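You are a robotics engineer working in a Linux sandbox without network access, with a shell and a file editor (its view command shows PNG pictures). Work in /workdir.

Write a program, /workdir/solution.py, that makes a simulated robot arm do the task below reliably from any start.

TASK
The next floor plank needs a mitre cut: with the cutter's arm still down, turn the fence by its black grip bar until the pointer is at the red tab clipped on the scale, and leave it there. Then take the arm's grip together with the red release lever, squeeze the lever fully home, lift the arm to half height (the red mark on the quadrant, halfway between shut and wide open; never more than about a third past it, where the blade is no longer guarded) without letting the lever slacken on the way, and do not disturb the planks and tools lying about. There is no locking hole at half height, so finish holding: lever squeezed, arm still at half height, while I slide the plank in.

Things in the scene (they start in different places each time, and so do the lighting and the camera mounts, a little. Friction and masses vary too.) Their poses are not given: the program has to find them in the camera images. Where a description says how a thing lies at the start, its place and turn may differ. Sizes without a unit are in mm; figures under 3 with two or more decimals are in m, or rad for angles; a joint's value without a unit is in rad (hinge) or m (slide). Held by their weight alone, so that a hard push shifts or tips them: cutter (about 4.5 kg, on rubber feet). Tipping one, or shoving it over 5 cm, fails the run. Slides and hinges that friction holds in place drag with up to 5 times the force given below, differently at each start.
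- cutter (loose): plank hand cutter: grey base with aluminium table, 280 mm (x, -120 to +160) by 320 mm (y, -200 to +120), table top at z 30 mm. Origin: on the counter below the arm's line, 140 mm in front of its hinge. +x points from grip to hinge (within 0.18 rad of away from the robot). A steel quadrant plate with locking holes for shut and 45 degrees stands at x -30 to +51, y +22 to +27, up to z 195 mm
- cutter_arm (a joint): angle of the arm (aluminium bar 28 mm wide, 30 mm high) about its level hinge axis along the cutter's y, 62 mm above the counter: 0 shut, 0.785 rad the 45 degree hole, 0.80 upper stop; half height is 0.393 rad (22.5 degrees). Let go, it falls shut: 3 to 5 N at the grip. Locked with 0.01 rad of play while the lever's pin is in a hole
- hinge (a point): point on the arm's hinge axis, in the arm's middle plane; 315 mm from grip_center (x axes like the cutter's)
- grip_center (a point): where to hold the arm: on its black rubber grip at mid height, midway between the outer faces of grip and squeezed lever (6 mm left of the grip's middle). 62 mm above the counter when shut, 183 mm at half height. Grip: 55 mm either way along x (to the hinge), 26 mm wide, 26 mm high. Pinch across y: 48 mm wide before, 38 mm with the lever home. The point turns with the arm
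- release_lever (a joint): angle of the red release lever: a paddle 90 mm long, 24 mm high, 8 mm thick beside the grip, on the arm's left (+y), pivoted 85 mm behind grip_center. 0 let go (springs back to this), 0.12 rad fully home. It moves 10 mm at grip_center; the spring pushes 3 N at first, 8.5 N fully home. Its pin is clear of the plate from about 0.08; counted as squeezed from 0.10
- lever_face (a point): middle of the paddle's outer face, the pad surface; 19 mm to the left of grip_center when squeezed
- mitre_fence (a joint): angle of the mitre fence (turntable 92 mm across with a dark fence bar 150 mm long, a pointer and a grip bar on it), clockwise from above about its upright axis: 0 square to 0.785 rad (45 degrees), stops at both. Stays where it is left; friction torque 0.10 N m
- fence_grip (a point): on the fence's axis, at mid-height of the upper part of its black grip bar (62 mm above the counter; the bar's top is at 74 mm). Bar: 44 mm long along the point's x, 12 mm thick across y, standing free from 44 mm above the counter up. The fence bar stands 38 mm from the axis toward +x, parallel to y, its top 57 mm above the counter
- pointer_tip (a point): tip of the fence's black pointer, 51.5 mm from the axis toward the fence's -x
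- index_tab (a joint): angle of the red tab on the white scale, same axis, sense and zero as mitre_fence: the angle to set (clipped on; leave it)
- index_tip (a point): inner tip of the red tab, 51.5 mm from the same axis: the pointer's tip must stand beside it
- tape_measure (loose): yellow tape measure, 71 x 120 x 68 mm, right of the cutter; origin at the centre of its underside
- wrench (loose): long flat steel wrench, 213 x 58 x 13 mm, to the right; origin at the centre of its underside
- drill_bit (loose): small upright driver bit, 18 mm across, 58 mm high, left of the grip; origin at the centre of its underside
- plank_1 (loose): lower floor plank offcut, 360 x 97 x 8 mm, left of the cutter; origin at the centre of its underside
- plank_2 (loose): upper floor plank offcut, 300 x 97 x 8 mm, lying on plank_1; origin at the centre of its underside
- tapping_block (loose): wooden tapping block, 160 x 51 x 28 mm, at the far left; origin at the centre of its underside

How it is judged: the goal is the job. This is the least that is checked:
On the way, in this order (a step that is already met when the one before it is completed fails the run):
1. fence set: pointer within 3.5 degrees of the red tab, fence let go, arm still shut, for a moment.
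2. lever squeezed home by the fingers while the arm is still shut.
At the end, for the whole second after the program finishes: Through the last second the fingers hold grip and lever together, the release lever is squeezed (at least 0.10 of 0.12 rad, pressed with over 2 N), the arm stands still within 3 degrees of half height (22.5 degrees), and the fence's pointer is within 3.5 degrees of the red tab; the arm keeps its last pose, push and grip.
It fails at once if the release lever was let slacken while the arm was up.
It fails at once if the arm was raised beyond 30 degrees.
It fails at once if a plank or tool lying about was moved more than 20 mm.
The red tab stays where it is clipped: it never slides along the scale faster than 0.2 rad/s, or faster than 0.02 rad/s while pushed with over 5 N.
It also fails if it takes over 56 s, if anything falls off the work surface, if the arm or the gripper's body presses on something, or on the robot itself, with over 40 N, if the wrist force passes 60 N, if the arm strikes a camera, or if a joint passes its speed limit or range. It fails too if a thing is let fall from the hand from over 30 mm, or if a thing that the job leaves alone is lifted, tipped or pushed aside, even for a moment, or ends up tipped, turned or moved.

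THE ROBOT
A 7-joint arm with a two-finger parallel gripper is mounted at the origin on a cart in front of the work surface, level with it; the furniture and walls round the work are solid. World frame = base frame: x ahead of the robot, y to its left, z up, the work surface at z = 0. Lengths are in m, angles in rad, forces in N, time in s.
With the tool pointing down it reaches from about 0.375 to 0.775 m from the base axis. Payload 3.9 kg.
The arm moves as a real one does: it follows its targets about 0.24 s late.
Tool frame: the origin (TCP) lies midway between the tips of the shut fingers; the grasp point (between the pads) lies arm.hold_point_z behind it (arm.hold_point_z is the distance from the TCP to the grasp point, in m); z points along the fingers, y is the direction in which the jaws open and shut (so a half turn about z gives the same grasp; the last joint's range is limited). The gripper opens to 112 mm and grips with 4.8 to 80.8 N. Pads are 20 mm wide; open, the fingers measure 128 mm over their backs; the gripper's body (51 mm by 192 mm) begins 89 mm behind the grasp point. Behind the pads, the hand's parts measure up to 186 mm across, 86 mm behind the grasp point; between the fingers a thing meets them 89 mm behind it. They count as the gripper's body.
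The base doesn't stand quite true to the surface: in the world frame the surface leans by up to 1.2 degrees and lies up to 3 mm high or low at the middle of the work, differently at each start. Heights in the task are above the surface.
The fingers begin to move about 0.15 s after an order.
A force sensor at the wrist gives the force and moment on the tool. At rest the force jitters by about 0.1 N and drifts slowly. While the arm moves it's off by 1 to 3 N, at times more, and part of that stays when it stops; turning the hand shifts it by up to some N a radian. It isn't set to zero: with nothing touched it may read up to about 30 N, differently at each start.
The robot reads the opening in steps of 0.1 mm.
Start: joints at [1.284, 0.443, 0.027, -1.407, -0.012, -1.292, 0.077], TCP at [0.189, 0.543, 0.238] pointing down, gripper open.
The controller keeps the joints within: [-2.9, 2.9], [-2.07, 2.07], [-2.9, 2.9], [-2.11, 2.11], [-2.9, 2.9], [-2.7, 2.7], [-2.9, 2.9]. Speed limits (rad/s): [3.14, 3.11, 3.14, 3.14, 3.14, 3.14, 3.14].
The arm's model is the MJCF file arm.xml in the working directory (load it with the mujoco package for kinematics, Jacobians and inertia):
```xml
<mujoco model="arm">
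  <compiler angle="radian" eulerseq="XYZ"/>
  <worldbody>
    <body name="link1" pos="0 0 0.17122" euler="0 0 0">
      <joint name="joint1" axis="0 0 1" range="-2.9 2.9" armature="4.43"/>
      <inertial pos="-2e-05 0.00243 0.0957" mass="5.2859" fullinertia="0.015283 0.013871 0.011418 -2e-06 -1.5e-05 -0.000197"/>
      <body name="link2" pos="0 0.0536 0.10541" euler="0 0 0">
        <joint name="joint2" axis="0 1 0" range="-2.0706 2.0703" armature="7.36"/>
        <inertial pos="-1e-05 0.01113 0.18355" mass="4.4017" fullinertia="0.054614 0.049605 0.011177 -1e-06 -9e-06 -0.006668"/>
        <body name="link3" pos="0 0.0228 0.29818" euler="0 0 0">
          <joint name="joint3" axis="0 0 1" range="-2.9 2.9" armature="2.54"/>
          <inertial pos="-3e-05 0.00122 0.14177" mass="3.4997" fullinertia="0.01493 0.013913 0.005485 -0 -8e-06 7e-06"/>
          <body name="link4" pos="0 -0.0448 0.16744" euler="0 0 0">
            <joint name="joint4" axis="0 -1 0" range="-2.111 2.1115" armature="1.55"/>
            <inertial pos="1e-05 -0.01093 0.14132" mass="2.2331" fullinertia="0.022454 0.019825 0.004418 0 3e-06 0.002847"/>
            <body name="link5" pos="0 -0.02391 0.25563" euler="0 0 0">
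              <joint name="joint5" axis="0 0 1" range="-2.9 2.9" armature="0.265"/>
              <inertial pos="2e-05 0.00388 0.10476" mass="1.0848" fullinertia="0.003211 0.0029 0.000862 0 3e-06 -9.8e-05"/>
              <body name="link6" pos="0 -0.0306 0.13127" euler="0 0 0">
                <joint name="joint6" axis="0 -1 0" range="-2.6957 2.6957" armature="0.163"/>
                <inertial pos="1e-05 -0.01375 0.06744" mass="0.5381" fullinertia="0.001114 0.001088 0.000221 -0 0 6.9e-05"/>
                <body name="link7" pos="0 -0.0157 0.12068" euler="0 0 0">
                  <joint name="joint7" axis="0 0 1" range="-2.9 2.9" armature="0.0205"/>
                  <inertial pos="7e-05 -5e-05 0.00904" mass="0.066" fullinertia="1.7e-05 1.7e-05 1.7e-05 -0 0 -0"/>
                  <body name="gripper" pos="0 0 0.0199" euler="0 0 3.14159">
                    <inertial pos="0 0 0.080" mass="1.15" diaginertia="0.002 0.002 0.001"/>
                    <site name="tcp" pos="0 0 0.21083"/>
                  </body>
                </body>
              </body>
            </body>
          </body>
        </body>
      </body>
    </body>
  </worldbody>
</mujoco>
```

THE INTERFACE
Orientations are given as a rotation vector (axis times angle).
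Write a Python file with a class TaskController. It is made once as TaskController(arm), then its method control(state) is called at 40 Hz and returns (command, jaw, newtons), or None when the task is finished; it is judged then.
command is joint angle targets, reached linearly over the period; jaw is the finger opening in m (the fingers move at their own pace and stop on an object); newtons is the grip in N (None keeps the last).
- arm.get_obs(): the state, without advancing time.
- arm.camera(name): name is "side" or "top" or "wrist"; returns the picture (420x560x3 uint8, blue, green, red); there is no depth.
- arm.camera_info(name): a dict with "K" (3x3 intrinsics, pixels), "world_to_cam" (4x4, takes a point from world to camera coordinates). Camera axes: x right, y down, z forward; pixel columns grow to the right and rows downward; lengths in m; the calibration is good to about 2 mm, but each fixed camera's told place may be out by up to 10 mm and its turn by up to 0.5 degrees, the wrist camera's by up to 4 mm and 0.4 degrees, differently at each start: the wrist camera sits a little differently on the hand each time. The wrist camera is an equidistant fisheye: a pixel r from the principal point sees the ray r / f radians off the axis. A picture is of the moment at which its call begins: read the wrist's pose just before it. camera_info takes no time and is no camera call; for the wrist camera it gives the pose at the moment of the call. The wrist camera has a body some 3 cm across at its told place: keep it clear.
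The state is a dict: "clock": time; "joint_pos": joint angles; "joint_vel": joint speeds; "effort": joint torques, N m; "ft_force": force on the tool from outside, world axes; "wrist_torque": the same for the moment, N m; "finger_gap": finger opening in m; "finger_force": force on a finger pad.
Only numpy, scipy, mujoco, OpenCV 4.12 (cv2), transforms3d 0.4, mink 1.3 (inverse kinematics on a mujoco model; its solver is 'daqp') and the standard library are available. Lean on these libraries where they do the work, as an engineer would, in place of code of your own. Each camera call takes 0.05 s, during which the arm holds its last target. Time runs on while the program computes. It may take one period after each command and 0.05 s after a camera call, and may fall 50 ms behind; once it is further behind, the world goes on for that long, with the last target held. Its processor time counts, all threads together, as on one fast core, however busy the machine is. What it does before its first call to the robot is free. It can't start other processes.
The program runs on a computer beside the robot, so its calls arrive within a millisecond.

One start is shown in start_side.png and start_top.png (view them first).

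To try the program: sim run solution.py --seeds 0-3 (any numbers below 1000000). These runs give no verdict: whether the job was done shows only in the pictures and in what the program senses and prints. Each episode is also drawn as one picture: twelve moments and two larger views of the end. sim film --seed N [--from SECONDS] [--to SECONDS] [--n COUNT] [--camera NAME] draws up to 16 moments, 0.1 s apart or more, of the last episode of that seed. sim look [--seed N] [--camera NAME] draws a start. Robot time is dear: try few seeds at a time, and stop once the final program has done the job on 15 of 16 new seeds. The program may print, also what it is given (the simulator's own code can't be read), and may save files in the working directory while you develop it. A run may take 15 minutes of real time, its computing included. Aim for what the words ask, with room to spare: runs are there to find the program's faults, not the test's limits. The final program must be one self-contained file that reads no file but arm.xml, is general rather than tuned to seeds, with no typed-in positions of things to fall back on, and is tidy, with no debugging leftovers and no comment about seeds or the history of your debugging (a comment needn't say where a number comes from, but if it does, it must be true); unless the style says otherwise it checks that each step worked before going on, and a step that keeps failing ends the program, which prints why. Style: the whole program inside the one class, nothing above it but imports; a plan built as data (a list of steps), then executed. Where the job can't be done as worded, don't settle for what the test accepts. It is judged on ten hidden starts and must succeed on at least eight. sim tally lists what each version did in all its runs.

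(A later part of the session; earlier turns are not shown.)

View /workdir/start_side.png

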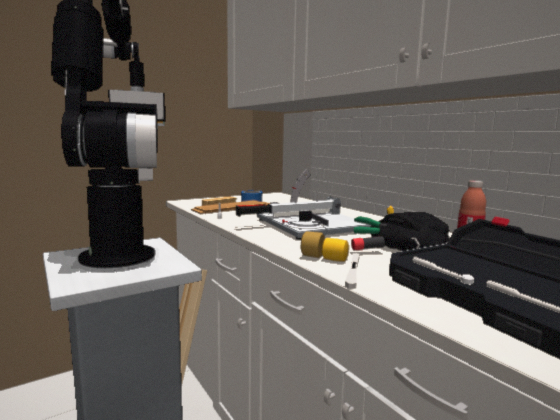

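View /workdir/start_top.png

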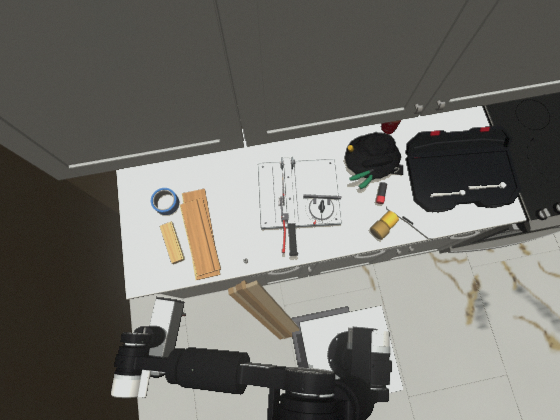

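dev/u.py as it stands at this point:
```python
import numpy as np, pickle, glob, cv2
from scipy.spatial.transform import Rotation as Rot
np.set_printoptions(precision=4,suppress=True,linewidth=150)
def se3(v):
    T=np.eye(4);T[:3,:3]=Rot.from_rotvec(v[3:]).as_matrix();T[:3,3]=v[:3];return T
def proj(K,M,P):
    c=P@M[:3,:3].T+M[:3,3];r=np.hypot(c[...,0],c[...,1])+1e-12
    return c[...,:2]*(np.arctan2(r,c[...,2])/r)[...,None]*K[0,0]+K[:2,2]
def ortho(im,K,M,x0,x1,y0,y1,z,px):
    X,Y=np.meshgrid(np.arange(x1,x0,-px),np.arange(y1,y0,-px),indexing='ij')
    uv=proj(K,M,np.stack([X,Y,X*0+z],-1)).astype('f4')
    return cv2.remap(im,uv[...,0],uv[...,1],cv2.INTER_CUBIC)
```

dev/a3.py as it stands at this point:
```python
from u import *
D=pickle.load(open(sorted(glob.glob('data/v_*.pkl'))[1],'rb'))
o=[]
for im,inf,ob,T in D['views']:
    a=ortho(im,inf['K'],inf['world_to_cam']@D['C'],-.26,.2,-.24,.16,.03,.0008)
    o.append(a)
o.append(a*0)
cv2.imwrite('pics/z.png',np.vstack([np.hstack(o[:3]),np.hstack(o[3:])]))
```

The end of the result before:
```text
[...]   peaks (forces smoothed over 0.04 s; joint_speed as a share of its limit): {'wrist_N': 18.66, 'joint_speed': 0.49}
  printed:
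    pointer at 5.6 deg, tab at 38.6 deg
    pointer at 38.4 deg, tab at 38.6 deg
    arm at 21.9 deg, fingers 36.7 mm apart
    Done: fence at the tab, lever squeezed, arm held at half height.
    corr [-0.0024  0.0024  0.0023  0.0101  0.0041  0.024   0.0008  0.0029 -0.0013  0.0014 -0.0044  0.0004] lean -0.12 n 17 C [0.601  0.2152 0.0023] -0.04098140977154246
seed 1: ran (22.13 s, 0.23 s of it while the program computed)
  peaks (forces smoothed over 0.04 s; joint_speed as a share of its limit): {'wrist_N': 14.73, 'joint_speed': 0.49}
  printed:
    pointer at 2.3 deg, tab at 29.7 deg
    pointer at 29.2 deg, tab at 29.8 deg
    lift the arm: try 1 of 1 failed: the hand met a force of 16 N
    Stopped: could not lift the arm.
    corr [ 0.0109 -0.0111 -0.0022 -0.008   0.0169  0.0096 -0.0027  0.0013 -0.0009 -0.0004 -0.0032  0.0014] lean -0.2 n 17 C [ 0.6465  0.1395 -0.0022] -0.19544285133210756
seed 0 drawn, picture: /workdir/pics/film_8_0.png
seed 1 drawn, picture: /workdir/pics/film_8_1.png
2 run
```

```bash
cd /workdir; cat > dev/pl.py <<'E'
from u import *
import sys, mujoco
import matplotlib; matplotlib.use('Agg'); import matplotlib.pyplot as plt
m=mujoco.MjModel.from_xml_path('arm.xml');d=mujoco.MjData(m)
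def fk(q):
    d.qpos[:]=q;mujoco.mj_kinematics(m,d);T=np.eye(4);T[:3,:3]=d.site_xmat[0].reshape(3,3);T[:3,3]=d.site_xpos[0]-.0115*T[:3,2];return T
fs=sorted(glob.glob('data/r_*.pkl'))[-int(sys.argv[1]):]
fig,ax=plt.subplots(4,len(fs),figsize=(9*len(fs),12),squeeze=False,sharex='col')
for k,f in enumerate(fs):
    D=pickle.load(open(f,'rb'));L=[l for l in D['log'] if l[0]['clock']>7.5];C=D['C'];Ci=np.linalg.inv(C)
    t=[l[0]['clock'] for l in L];F=np.array([l[0]['ft_force'] for l in L]);F=(F-F[0])@C[:3,:3]
    M=np.array([l[0]['wrist_torque'] for l in L]);M=(M-M[0])@C[:3,:3]
    P=np.array([(Ci@fk(l[0]['joint_pos']))[:3,3] for l in L]);Q=np.array([(Ci@fk(l[1]))[:3,3] for l in L])
    ax[0,k].plot(t,F);ax[0,k].legend('xyz');ax[1,k].plot(t,M)
    ax[2,k].plot(t,[(l[0]['finger_gap']*1e3,l[0]['finger_force']) for l in L]);ax[3,k].plot(t[10:],(P[10:]-Q[:-10])*1e3);ax[3,k].set_ylim(-4,4)
    for a in ax[:,k]:a.grid()
plt.tight_layout();plt.savefig('pics/z.png',dpi=90)
E
python dev/pl.py 2
```

View /workdir/pics/z.png

View /workdir/pics/film_8_0.png

```text
Traceback (most recent call last):
  File "/workdir/dev/pl.py", line 3, in <module>
    import matplotlib; matplotlib.use('Agg'); import matplotlib.pyplot as plt
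    ^^^^^^^^^^^^^^^^^
ModuleNotFoundError: No module named 'matplotlib'
```

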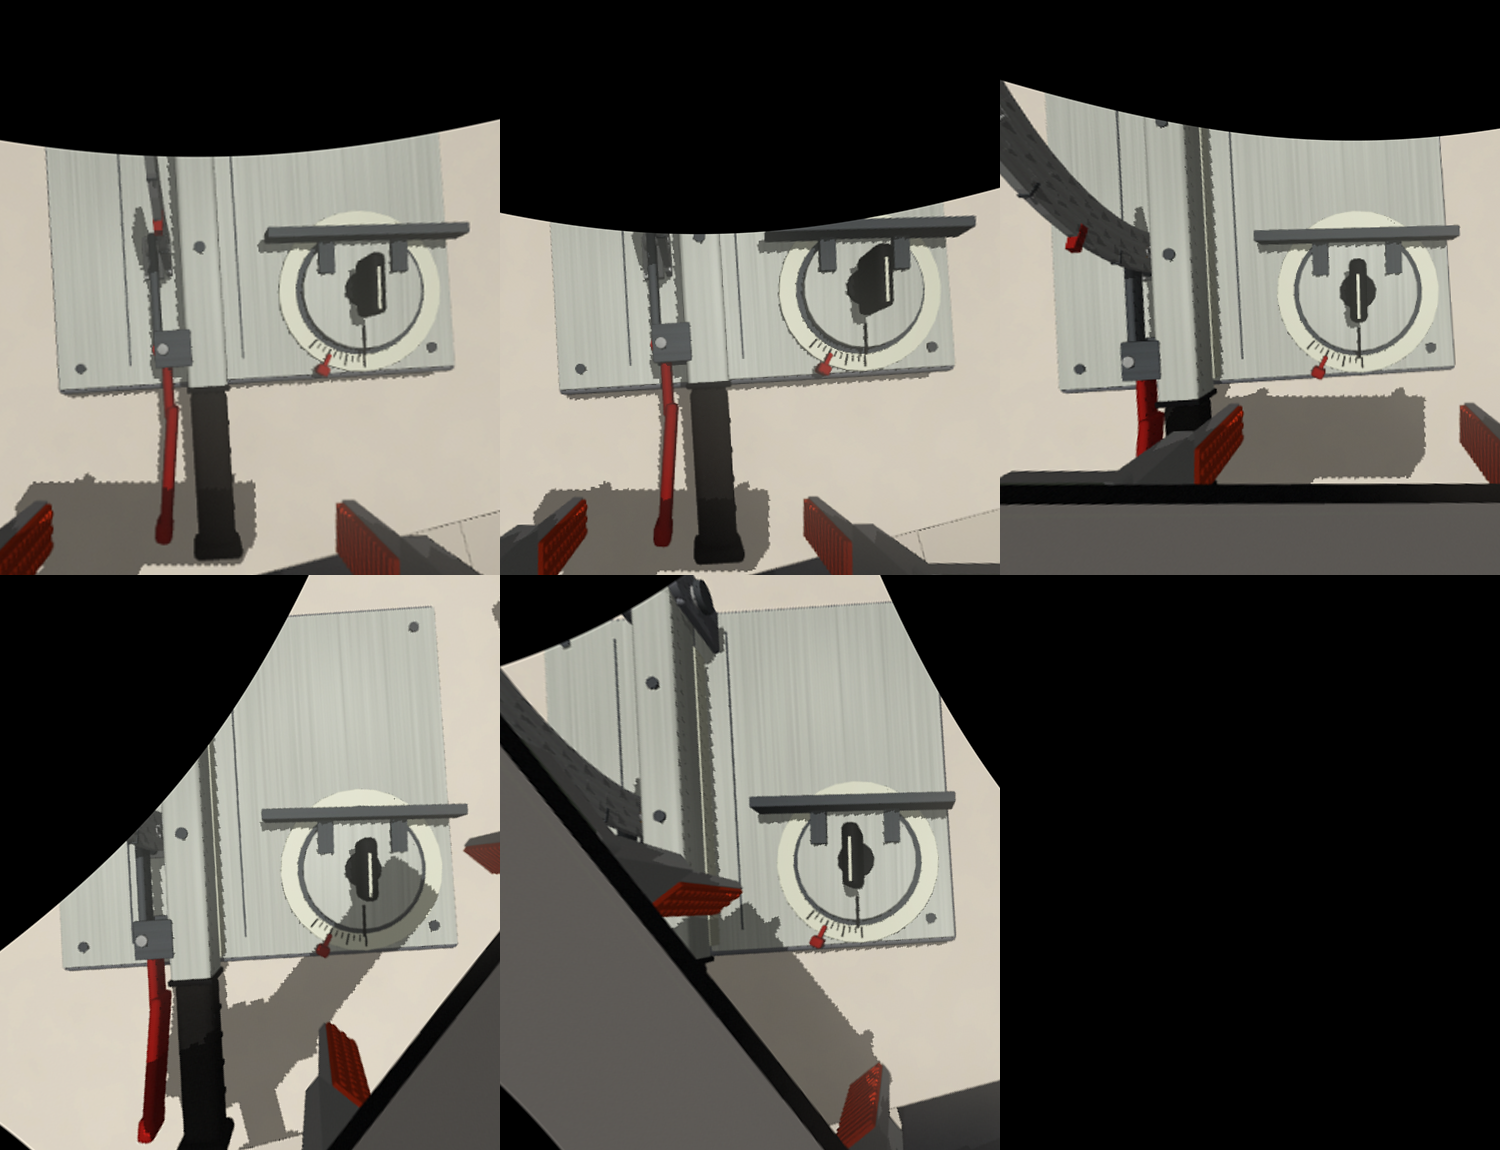

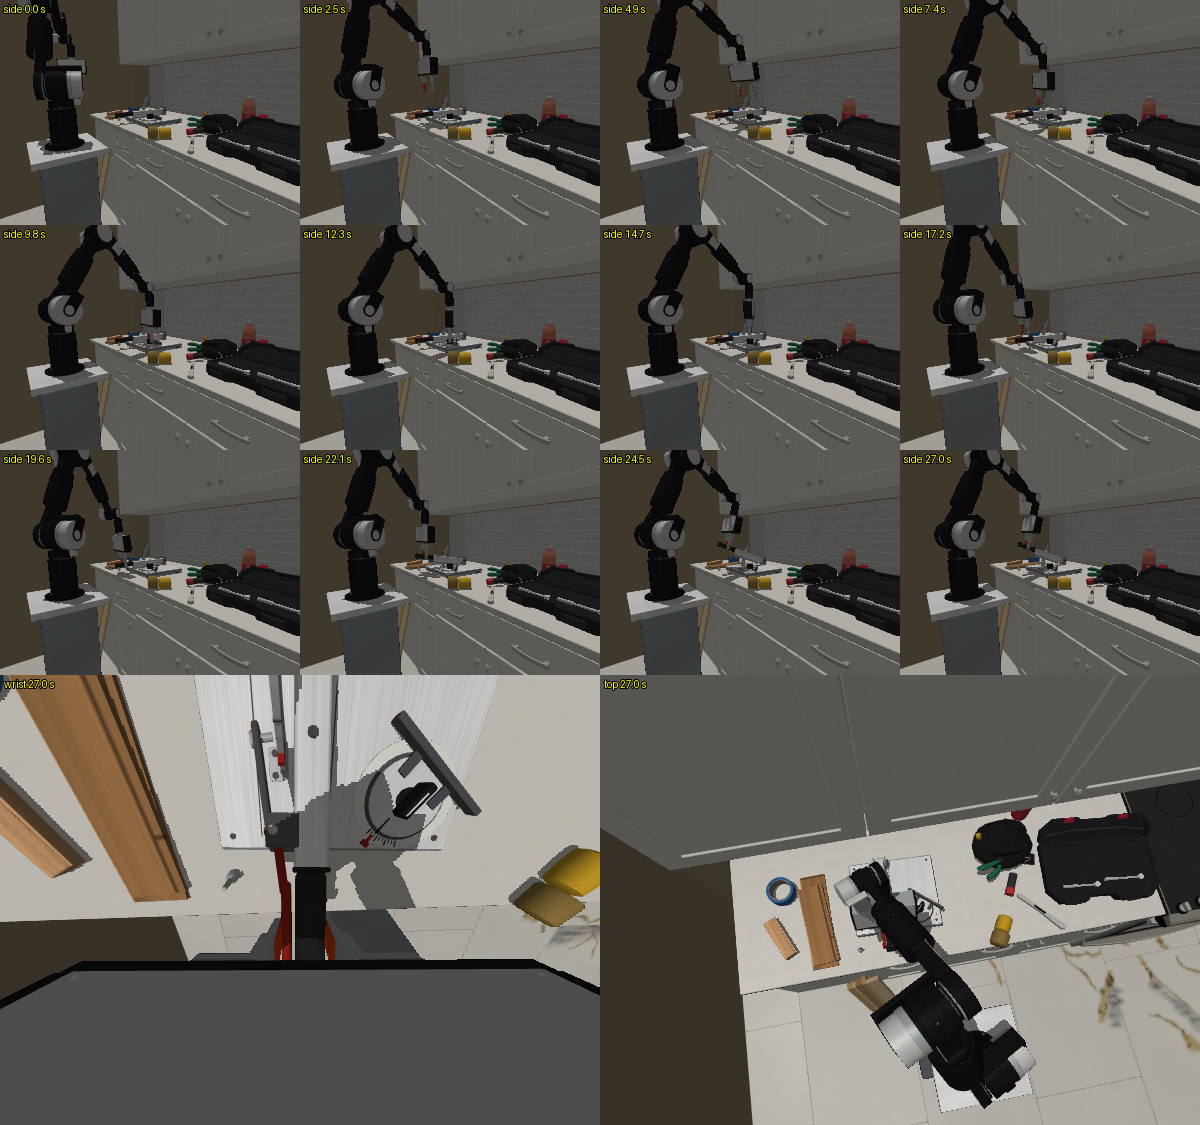

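```bash
cd /workdir; cat > dev/pl.py <<'E'
from u import *
import sys, mujoco
m=mujoco.MjModel.from_xml_path('arm.xml');d=mujoco.MjData(m)
def fk(q):
    d.qpos[:]=q;mujoco.mj_kinematics(m,d);T=np.eye(4);T[:3,:3]=d.site_xmat[0].reshape(3,3);T[:3,3]=d.site_xpos[0]-.0115*T[:3,2];return T
def plot(t,Y,lo,hi,step,name):
    W,H=900,270;im=np.full((H,W,3),255,np.uint8);t=np.array(t);Y=np.array(Y)
    X=lambda t:(t-t0)/(t1-t0)*W;V=lambda y:(hi-y)/(hi-lo)*H;t0,t1=t[0],t[-1]
    for s in range(int(t0)+1,int(t1)+1):cv2.line(im,(int(X(s)),0),(int(X(s)),H),(225,)*3);cv2.putText(im,str(s),(int(X(s)),H-3),0,.4,0)
    for y in np.arange(lo,hi,step):cv2.line(im,(0,int(V(y))),(W,int(V(y))),(225,)*3);cv2.putText(im,'%g'%round(y,3),(0,int(V(y))),0,.4,0)
    for k in range(Y.shape[1]):cv2.polylines(im,[np.c_[X(t),V(Y[:,k])].astype(np.int32)],False,[(0,0,220),(0,160,0),(220,0,0)][k],1,16)
    cv2.putText(im,name,(50,15),0,.5,0);cv2.rectangle(im,(0,0),(W-1,H-1),0);return im
if __name__=='__main__':
  fs=sorted(glob.glob('data/r_*.pkl'));fs=[fs[int(a)] for a in sys.argv[1:]];cols=[]
  for k,f in enumerate(fs):
    D=pickle.load(open(f,'rb'));L=[l for l in D['log'] if l[0]['clock']>7.5];C=D['C'];Ci=np.linalg.inv(C)
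    t=[l[0]['clock'] for l in L];F=np.array([l[0]['ft_force'] for l in L]);F=(F-F[0])@C[:3,:3]
    M=np.array([l[0]['wrist_torque'] for l in L]);M=(M-M[0])@C[:3,:3]
    P=np.array([(Ci@fk(l[0]['joint_pos']))[:3,3] for l in L]);Q=np.array([(Ci@fk(l[1]))[:3,3] for l in L])
    cols.append(np.vstack([plot(t,F,-20,20,5,'F'),plot(t,M,-3,3,1,'M'),plot(t,[(l[0]['finger_gap']*1e3,l[0]['finger_force']) for l in L],0,90,10,'gap,f'),plot(t[10:],(P[10:]-Q[:-10])*1e3,-4,4,1,'err mm')]))
  cv2.imwrite('pics/z.png',np.hstack(cols))
E
python dev/pl.py -2 -1
```

View /workdir/pics/z.png

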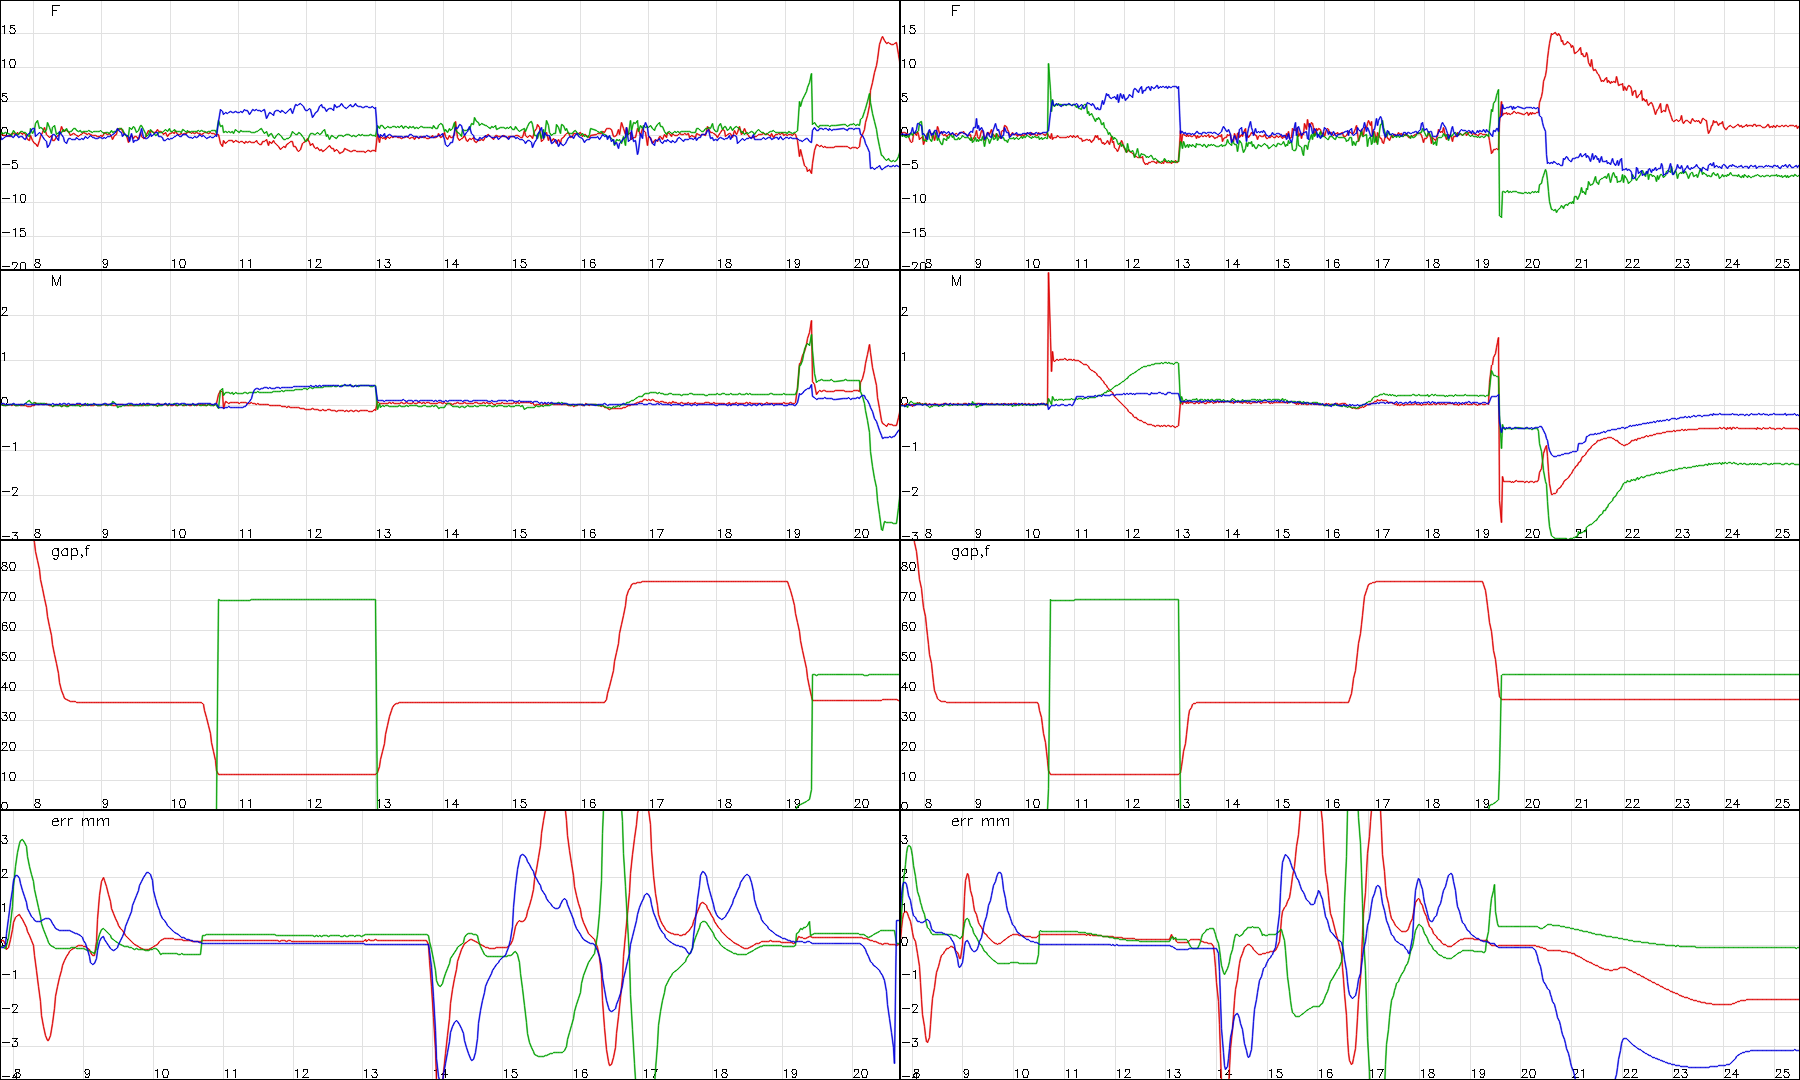

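```bash
cd /workdir; cat > dev/a5.py <<'E'
from pl import *
D=pickle.load(open(sorted(glob.glob('data/r_*.pkl'))[-1],'rb'));L=D['log'];C=D['C'];Ci=np.linalg.inv(C)
np.set_printoptions(precision=2,linewidth=200)
F0=[l[0]['ft_force'] for l in L if l[0]['clock']<19.1][-1]
for i,l in enumerate(L):
    t=l[0]['clock']
    if 9.8<t<10.6 and i%2==0 or 18.9<t<21.3 and i%3==0 or t>21.3 and i%12==0:
        print('%.2f'%t,(l[0]['joint_pos']-l[1])*1e3,l[0]['effort'],(Ci@fk(l[0]['joint_pos']))[:3,3]*1e3,(Ci@fk(l[1]))[:3,3]*1e3,(l[0]['ft_force']-F0)@C[:3,:3])
E
python dev/a5.py
```

```text
9.83 [-0.98 -1.82  0.42  1.22 -1.18 -3.35  0.98] [ -3.43 -20.97  -0.9    4.5   -0.74   1.32  -0.39] [ -51.83 -125.58   63.26] [ -52.   -125.03   61.88] [ 0.13 -0.25 -0.05]
9.88 [-0.97 -1.34  0.42  0.87 -1.18 -2.25  0.98] [ -2.98 -20.57  -1.06   4.46  -0.61   1.31  -0.45] [ -51.77 -125.57   62.89] [ -52.   -125.03   61.88] [ 0.12 -0.43 -0.37]
9.93 [-0.97 -1.05  0.42  0.63 -1.18 -1.5   0.98] [ -2.5  -20.32  -1.19   4.41  -0.47   1.32  -0.51] [ -51.73 -125.56   62.66] [ -52.   -125.03   61.88] [-0.14 -0.05 -0.34]
9.98 [-0.98 -0.84  0.42  0.45 -1.18 -0.99  0.98] [ -2.04 -20.18  -1.33   4.4   -0.33   1.32  -0.59] [ -51.71 -125.56   62.49] [ -52.   -125.03   61.88] [-0.06 -0.04 -0.26]
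10.03 [-0.98 -0.68  0.42  0.33 -1.18 -0.66  0.56] [ -1.58 -20.1   -1.47   4.38  -0.19   1.33  -0.49] [ -51.7  -125.56   62.37] [ -52.   -125.03   61.88] [ 0.29  0.04 -0.41]
10.08 [-0.98 -0.55  0.42  0.23 -1.18 -0.43  0.46] [ -1.11 -20.08  -1.62   4.38  -0.06   1.32  -0.49] [ -51.71 -125.56   62.27] [ -52.   -125.03   61.88] [ 0.24 -0.02 -0.17]
10.13 [-0.98 -0.44  0.42  0.16 -1.19 -0.28  0.37] [ -0.65 -20.06  -1.76   4.37   0.1    1.32  -0.51] [ -51.72 -125.57   62.19] [ -52.   -125.03   61.88] [ 0.33 -0.32 -0.34]
10.18 [-0.97 -0.35  0.41  0.12 -1.18 -0.18  0.3 ] [ -0.17 -20.08  -1.89   4.38   0.22   1.33  -0.5 ] [ -51.73 -125.57   62.13] [ -52.   -125.03   61.88] [ 0.19 -0.15 -0.28]
10.23 [-0.98 -0.27  0.42  0.08 -1.19 -0.12  0.25] [  0.3  -20.08  -2.05   4.37   0.35   1.33  -0.5 ] [ -51.74 -125.58   62.08] [ -52.   -125.03   61.88] [ 0.   -0.17 -0.05]
10.28 [-0.98 -0.21  0.42  0.06 -1.19 -0.07  0.2 ] [  0.76 -20.08  -2.18   4.37   0.49   1.33  -0.5 ] [ -51.76 -125.58   62.03] [ -52.   -125.03   61.88] [ 0.31 -0.09 -0.15]
10.33 [-0.97 -0.16  0.42  0.05 -1.19 -0.05  0.16] [  1.23 -20.08  -2.32   4.36   0.63   1.33  -0.5 ] [ -51.76 -125.58   62.  ] [ -52.   -125.03   61.88] [ 0.26 -0.21 -0.27]
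10.38 [-0.98 -0.12  0.42  0.03 -1.19 -0.03  0.13] [  1.7  -20.07  -2.46   4.37   0.76   1.33  -0.5 ] [ -51.77 -125.59   61.98] [ -52.   -125.03   61.88] [ 0.02 -0.27 -0.09]
10.43 [-0.97 -0.08  0.42  0.03 -1.18 -0.02  0.11] [  2.17 -20.08  -2.61   4.36   0.9    1.34  -0.5 ] [ -51.78 -125.59   61.95] [ -52.   -125.03   61.88] [ 0.26 -0.39 -0.13]
10.48 [-0.99 -0.08  0.63  0.07 -0.61  0.25  0.11] [  2.64 -20.    -2.76   4.36   0.49   1.13  -0.5 ] [ -51.74 -125.31   61.93] [ -52.   -125.03   61.88] [-0.09 10.75  0.23]
10.53 [-0.73 -0.11  0.6   0.11  1.46  1.    0.1 ] [  2.56 -19.91  -2.98   4.32  -0.42   0.91  -0.51] [ -51.69 -124.62   61.89] [ -52.   -125.03   61.88] [0.29 3.62 3.95]
10.58 [-0.77 -0.11  0.6   0.12  1.52  0.98  0.09] [  2.57 -19.92  -2.99   4.32  -0.42   0.92  -0.51] [ -51.69 -124.62   61.89] [ -52.   -125.03   61.88] [-0.32  4.57  4.01]
18.96 [ 0.01 -0.73 -0.49  0.26  0.09 -0.6  -0.12] [  9.44 -12.89   2.89   3.22  -2.48   1.59   0.51] [-174.8     5.84   62.43] [-175.    6.   62.] [0.12 0.04 0.21]
19.03 [ 0.01 -0.52 -0.48  0.15  0.05 -0.31 -0.06] [  9.41 -12.87   3.13   3.2   -2.49   1.6    0.5 ] [-174.82    5.83   62.31] [-175.    6.   62.] [ 0.06 -0.07 -0.03]
19.11 [ 0.02 -0.36 -0.49  0.09  0.02 -0.16 -0.03] [  9.4  -12.87   3.37   3.21  -2.47   1.61   0.51] [-174.83    5.82   62.22] [-175.    6.   62.] [ 0.17 -0.23  0.25]
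19.18 [ 0.01 -0.25 -0.49  0.05  0.01 -0.07 -0.02] [  9.39 -12.87   3.61   3.21  -2.49   1.6    0.5 ] [-174.84    5.8    62.16] [-175.    6.   62.] [ 0.01 -0.19  0.33]
19.26 [ 0.01 -0.16 -0.49  0.03  0.   -0.03 -0.01] [  9.41 -12.87   3.87   3.2   -2.49   1.6    0.51] [-174.86    5.79   62.12] [-175.    6.   62.] [-0.01  0.1   0.06]
19.33 [ 0.14 -0.12 -0.18  0.05  0.11  0.51 -0.05] [  8.26 -12.72   2.74   3.18  -2.49   1.19   0.51] [-174.84    6.13   62.09] [-175.    6.   62.] [-2.8   4.03 -0.45]
19.41 [ 0.61 -0.12  0.99  0.09  0.13  1.32 -0.02] [  6.73 -12.58   0.87   3.15  -2.5    0.9    0.5 ] [-174.99    7.11   62.05] [-175.    6.   62.] [-2.11  5.24  0.12]
19.48 [ 0.96 -0.11  1.66  0.13  0.15  2.2  -0.01] [  6.26 -12.57   0.37   3.14  -2.49   0.56   0.51] [-175.      7.8    62.04] [-175.    6.   62.] [-2.09  6.93  0.09]
19.56 [ 0.72 -0.13  1.16 -0.81 -3.02  1.37  1.24] [  6.72 -12.5    0.84   4.56  -0.82   0.74   0.17] [-175.02    6.55   61.93] [-175.    6.   62.] [ 2.91 -8.24  4.13]
19.63 [ 0.75 -0.12  1.16 -0.81 -3.03  1.38  1.24] [  6.73 -12.51   0.83   4.46  -0.84   0.72   0.17] [-175.02    6.56   61.93] [-175.    6.   62.] [ 3.31 -8.15  3.64]
19.71 [ 0.74 -0.13  1.16 -0.81 -3.03  1.38  1.24] [  6.71 -12.5    0.84   4.46  -0.84   0.72   0.16] [-175.02    6.56   61.93] [-175.    6.   62.] [ 3.03 -8.24  3.82]
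19.78 [ 0.74 -0.13  1.16 -0.81 -3.03  1.38  1.24] [  6.73 -12.5    0.83   4.46  -0.84   0.73   0.17] [-175.02    6.55   61.94] [-175.    6.   62.] [ 3.45 -8.13  3.76]
19.86 [ 0.74 -0.13  1.16 -0.82 -3.03  1.38  1.24] [  6.72 -12.52   0.84   4.45  -0.85   0.73   0.17] [-175.02    6.55   61.93] [-175.    6.   62.] [ 3.28 -8.3   3.86]
20.03 [ 0.9  -0.06  1.16 -1.23 -3.55  2.11  1.86] [  6.71 -12.49   0.82   4.46  -0.85   0.74   0.16] [-175.02    6.56   61.93] [-175.      6.     62.11] [ 3.29 -8.39  3.62]
20.11 [ 1.36  0.14  1.16 -2.49 -5.11  4.28  3.69] [  6.58 -12.58   0.83   4.62  -0.8    0.66   0.13] [-175.02    6.56   61.94] [-175.      6.     62.43] [ 3.38 -8.45  3.65]
20.18 [ 2.12  0.49  1.16 -4.58 -7.66  7.9   6.71] [  6.06 -12.88   0.84   5.36  -0.55   0.42   0.01] [-175.02    6.56   61.93] [-175.      6.     62.96] [ 3.24 -8.28  3.58]
20.26 [  3.19   0.95   1.16  -7.49 -11.16  12.94  10.87] [  4.95 -13.52   0.85   7.     0.05  -0.18  -0.33] [-175.02    6.56   61.93] [-175.      6.     63.71] [ 3.29 -8.14  3.71]
20.33 [  4.57   1.52   1.17 -11.15 -15.58  19.12  16.09] [  3.2  -14.52   0.82   9.76   1.06  -0.95  -0.94] [-175.04    6.54   61.95] [-174.99    6.     64.66] [ 5.7  -6.99  2.18]
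20.41 [  6.22   2.18   1.18 -15.57 -20.81  26.55  20.3 ] [  0.76 -15.91   0.83  13.37   2.55  -2.2   -1.11] [-175.08    6.49   61.97] [-174.98    6.     65.82] [ 8.79 -4.89  0.09]
20.48 [  8.1    2.95   1.06 -19.24 -25.34  32.91  24.42] [ -2.38 -17.63   0.83  13.27   3.28  -2.52  -1.32] [-175.11    6.54   62.28] [-174.96    6.     67.18] [12.57 -8.26 -4.5 ]
20.56 [  9.99   3.72   0.95 -21.95 -29.41  37.49  28.24] [ -2.68 -19.66   0.83  12.96   3.98  -2.46  -1.51] [-175.14    6.59   62.96] [-174.93    6.     68.74] [ 14.92 -10.79  -4.57]
20.63 [ 11.12   4.53   0.95 -24.58 -31.88  42.22  31.2 ] [ -2.05 -21.95   0.82  12.99   3.88  -2.58  -1.52] [-175.14    6.58   63.75] [-174.89    6.     70.49] [ 14.92 -11.28  -4.67]
20.71 [ 12.16   5.32   0.96 -27.19 -33.89  46.95  33.77] [ -2.22 -24.39   0.85  12.99   3.87  -2.72  -1.52] [-175.13    6.57   64.7 ] [-174.83    6.     72.42] [ 14.6  -10.51  -4.98]
20.78 [ 13.19   6.07   0.98 -29.75 -35.6   51.55  35.99] [ -2.47 -26.94   0.84  13.01   3.84  -2.86  -1.52] [-175.11    6.56   65.81] [-174.75    6.     74.53] [ 13.4  -10.71  -3.96]
20.86 [ 14.21   6.76   0.99 -32.26 -36.98  55.99  37.86] [ -2.71 -29.5    0.85  13.04   3.8   -2.99  -1.52] [-175.1     6.54   67.09] [-174.65    6.     76.81] [ 13.84 -10.21  -3.79]
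20.93 [ 15.2    7.36   1.   -34.72 -38.05  60.26  39.38] [ -2.98 -31.97   0.85  13.09   3.76  -3.13  -1.54] [-175.06    6.51   68.55] [-174.53    6.     79.26] [12.98 -9.96 -4.37]
21.01 [ 16.15   7.83   1.02 -37.11 -38.81  64.31  40.55] [ -3.25 -34.29   0.85  13.16   3.71  -3.25  -1.51] [-175.02    6.49   70.2 ] [-174.37    6.     81.85] [12.14 -8.97 -3.91]
21.08 [ 17.1    8.16   1.06 -39.45 -39.31  68.04  40.79] [ -3.77 -36.32   0.86  13.36   3.71  -3.32  -1.33] [-175.      6.46   72.02] [-174.19    6.     84.59] [12.49 -9.03 -3.83]
21.16 [ 18.01   8.3    1.07 -41.73 -39.59  71.6   41.4 ] [ -4.06 -38.     0.86  13.43   3.66  -3.42  -1.37] [-174.92    6.44   74.04] [-173.97    6.     87.47] [12.1  -8.36 -3.63]
21.23 [ 18.85   8.24   1.1  -43.94 -39.59  74.8   41.13] [ -4.48 -39.21   0.87  13.7    3.63  -3.47  -1.2 ] [-174.85    6.41   76.26] [-173.71    6.     90.47] [12.22 -7.78 -3.81]
21.38 [ 20.35   7.41   1.12 -48.12 -39.    80.39  40.91] [ -4.97 -39.9    0.9   14.08   3.51  -3.55  -1.2 ] [-174.58    6.36   81.32] [-173.07    6.     96.79] [ 9.58 -6.81 -4.07]
21.68 [ 22.38   2.47   1.17 -55.4  -36.13  87.59  38.05] [ -5.73 -32.24   0.92  15.44   3.23  -3.4   -1.15] [-173.54    6.27   93.95] [-171.26    6.    110.4 ] [ 8.09 -5.59 -4.44]
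21.98 [ 23.07  -7.02   1.18 -60.79 -32.66  89.62  33.46] [ -5.92 -13.02   0.94  17.11   3.25  -2.94  -1.09] [-171.55    6.19  109.82] [-168.71    6.    124.64] [ 6.63 -6.84 -5.55]
22.28 [ 22.71 -11.23   1.22 -62.98 -28.79  88.41  28.18] [ -6.32 -16.1    0.93  17.91   3.09  -3.01  -1.  ] [-169.06    6.1   123.99] [-165.52    6.    138.69] [ 5.86 -6.07 -6.07]
22.58 [ 21.42 -13.74   1.24 -61.95 -25.14  82.97  22.9 ] [ -6.61 -16.84   0.91  18.45   3.    -2.97  -0.95] [-166.03    6.04  137.65] [-161.94    6.    151.75] [ 4.11 -5.78 -5.72]
22.88 [ 19.34 -14.54   1.27 -57.48 -21.78  73.66  18.03] [ -6.77 -17.73   0.89  18.83   2.96  -2.9   -0.89] [-162.65    6.    150.28] [-158.33    6.    163.11] [ 3.93 -5.16 -5.76]
23.18 [ 16.67 -13.38   1.28 -49.58 -18.62  61.03  13.76] [ -6.82 -18.7    0.85  19.01   2.91  -2.81  -0.83] [-159.27    5.97  161.21] [-155.09    6.    172.21] [ 1.72 -5.56 -6.03]
23.48 [ 13.61 -10.29   1.28 -38.56 -15.57  45.71  10.13] [ -6.84 -19.63   0.82  19.03   2.87  -2.72  -0.8 ] [-156.28    5.94  169.85] [-152.62    6.    178.6 ] [ 2.12 -5.69 -5.3 ]
23.78 [ 10.3   -5.67   1.29 -25.08 -12.53  28.49   7.06] [ -6.8  -20.4    0.8   18.93   2.86  -2.61  -0.77] [-154.06    5.92  175.78] [-151.24    6.    182.01] [ 2.09 -5.41 -4.52]
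24.08 [  7.22  -0.72   1.3  -11.69  -9.79  12.1    4.62] [ -6.74 -20.91   0.79  18.76   2.84  -2.53  -0.75] [-152.91    5.92  178.73] [-151.02    6.    182.55] [ 1.26 -5.8  -5.13]
24.38 [ 6.5   0.47  1.3  -8.36 -9.16  8.07  4.03] [ -6.83 -20.66   0.78  18.86   2.86  -2.56  -0.76] [-152.66    5.92  179.36] [-151.02    6.    182.55] [ 1.22 -6.07 -5.28]
24.68 [ 6.42  0.58  1.3  -8.03 -9.11  7.67  3.97] [ -6.84 -20.64   0.79  18.89   2.87  -2.58  -0.76] [-152.64    5.91  179.42] [-151.02    6.    182.55] [ 1.39 -5.82 -5.12]
24.98 [ 6.41  0.59  1.29 -8.   -9.1   7.63  3.96] [ -6.84 -20.63   0.77  18.88   2.87  -2.57  -0.76] [-152.64    5.91  179.43] [-151.02    6.    182.55] [ 1.4  -5.87 -4.98]
25.28 [ 6.41  0.59  1.29 -8.   -9.1   7.63  3.97] [ -6.84 -20.63   0.79  18.89   2.87  -2.58  -0.77] [-152.63    5.91  179.43] [-151.02    6.    182.55] [ 1.32 -6.11 -4.95]
```

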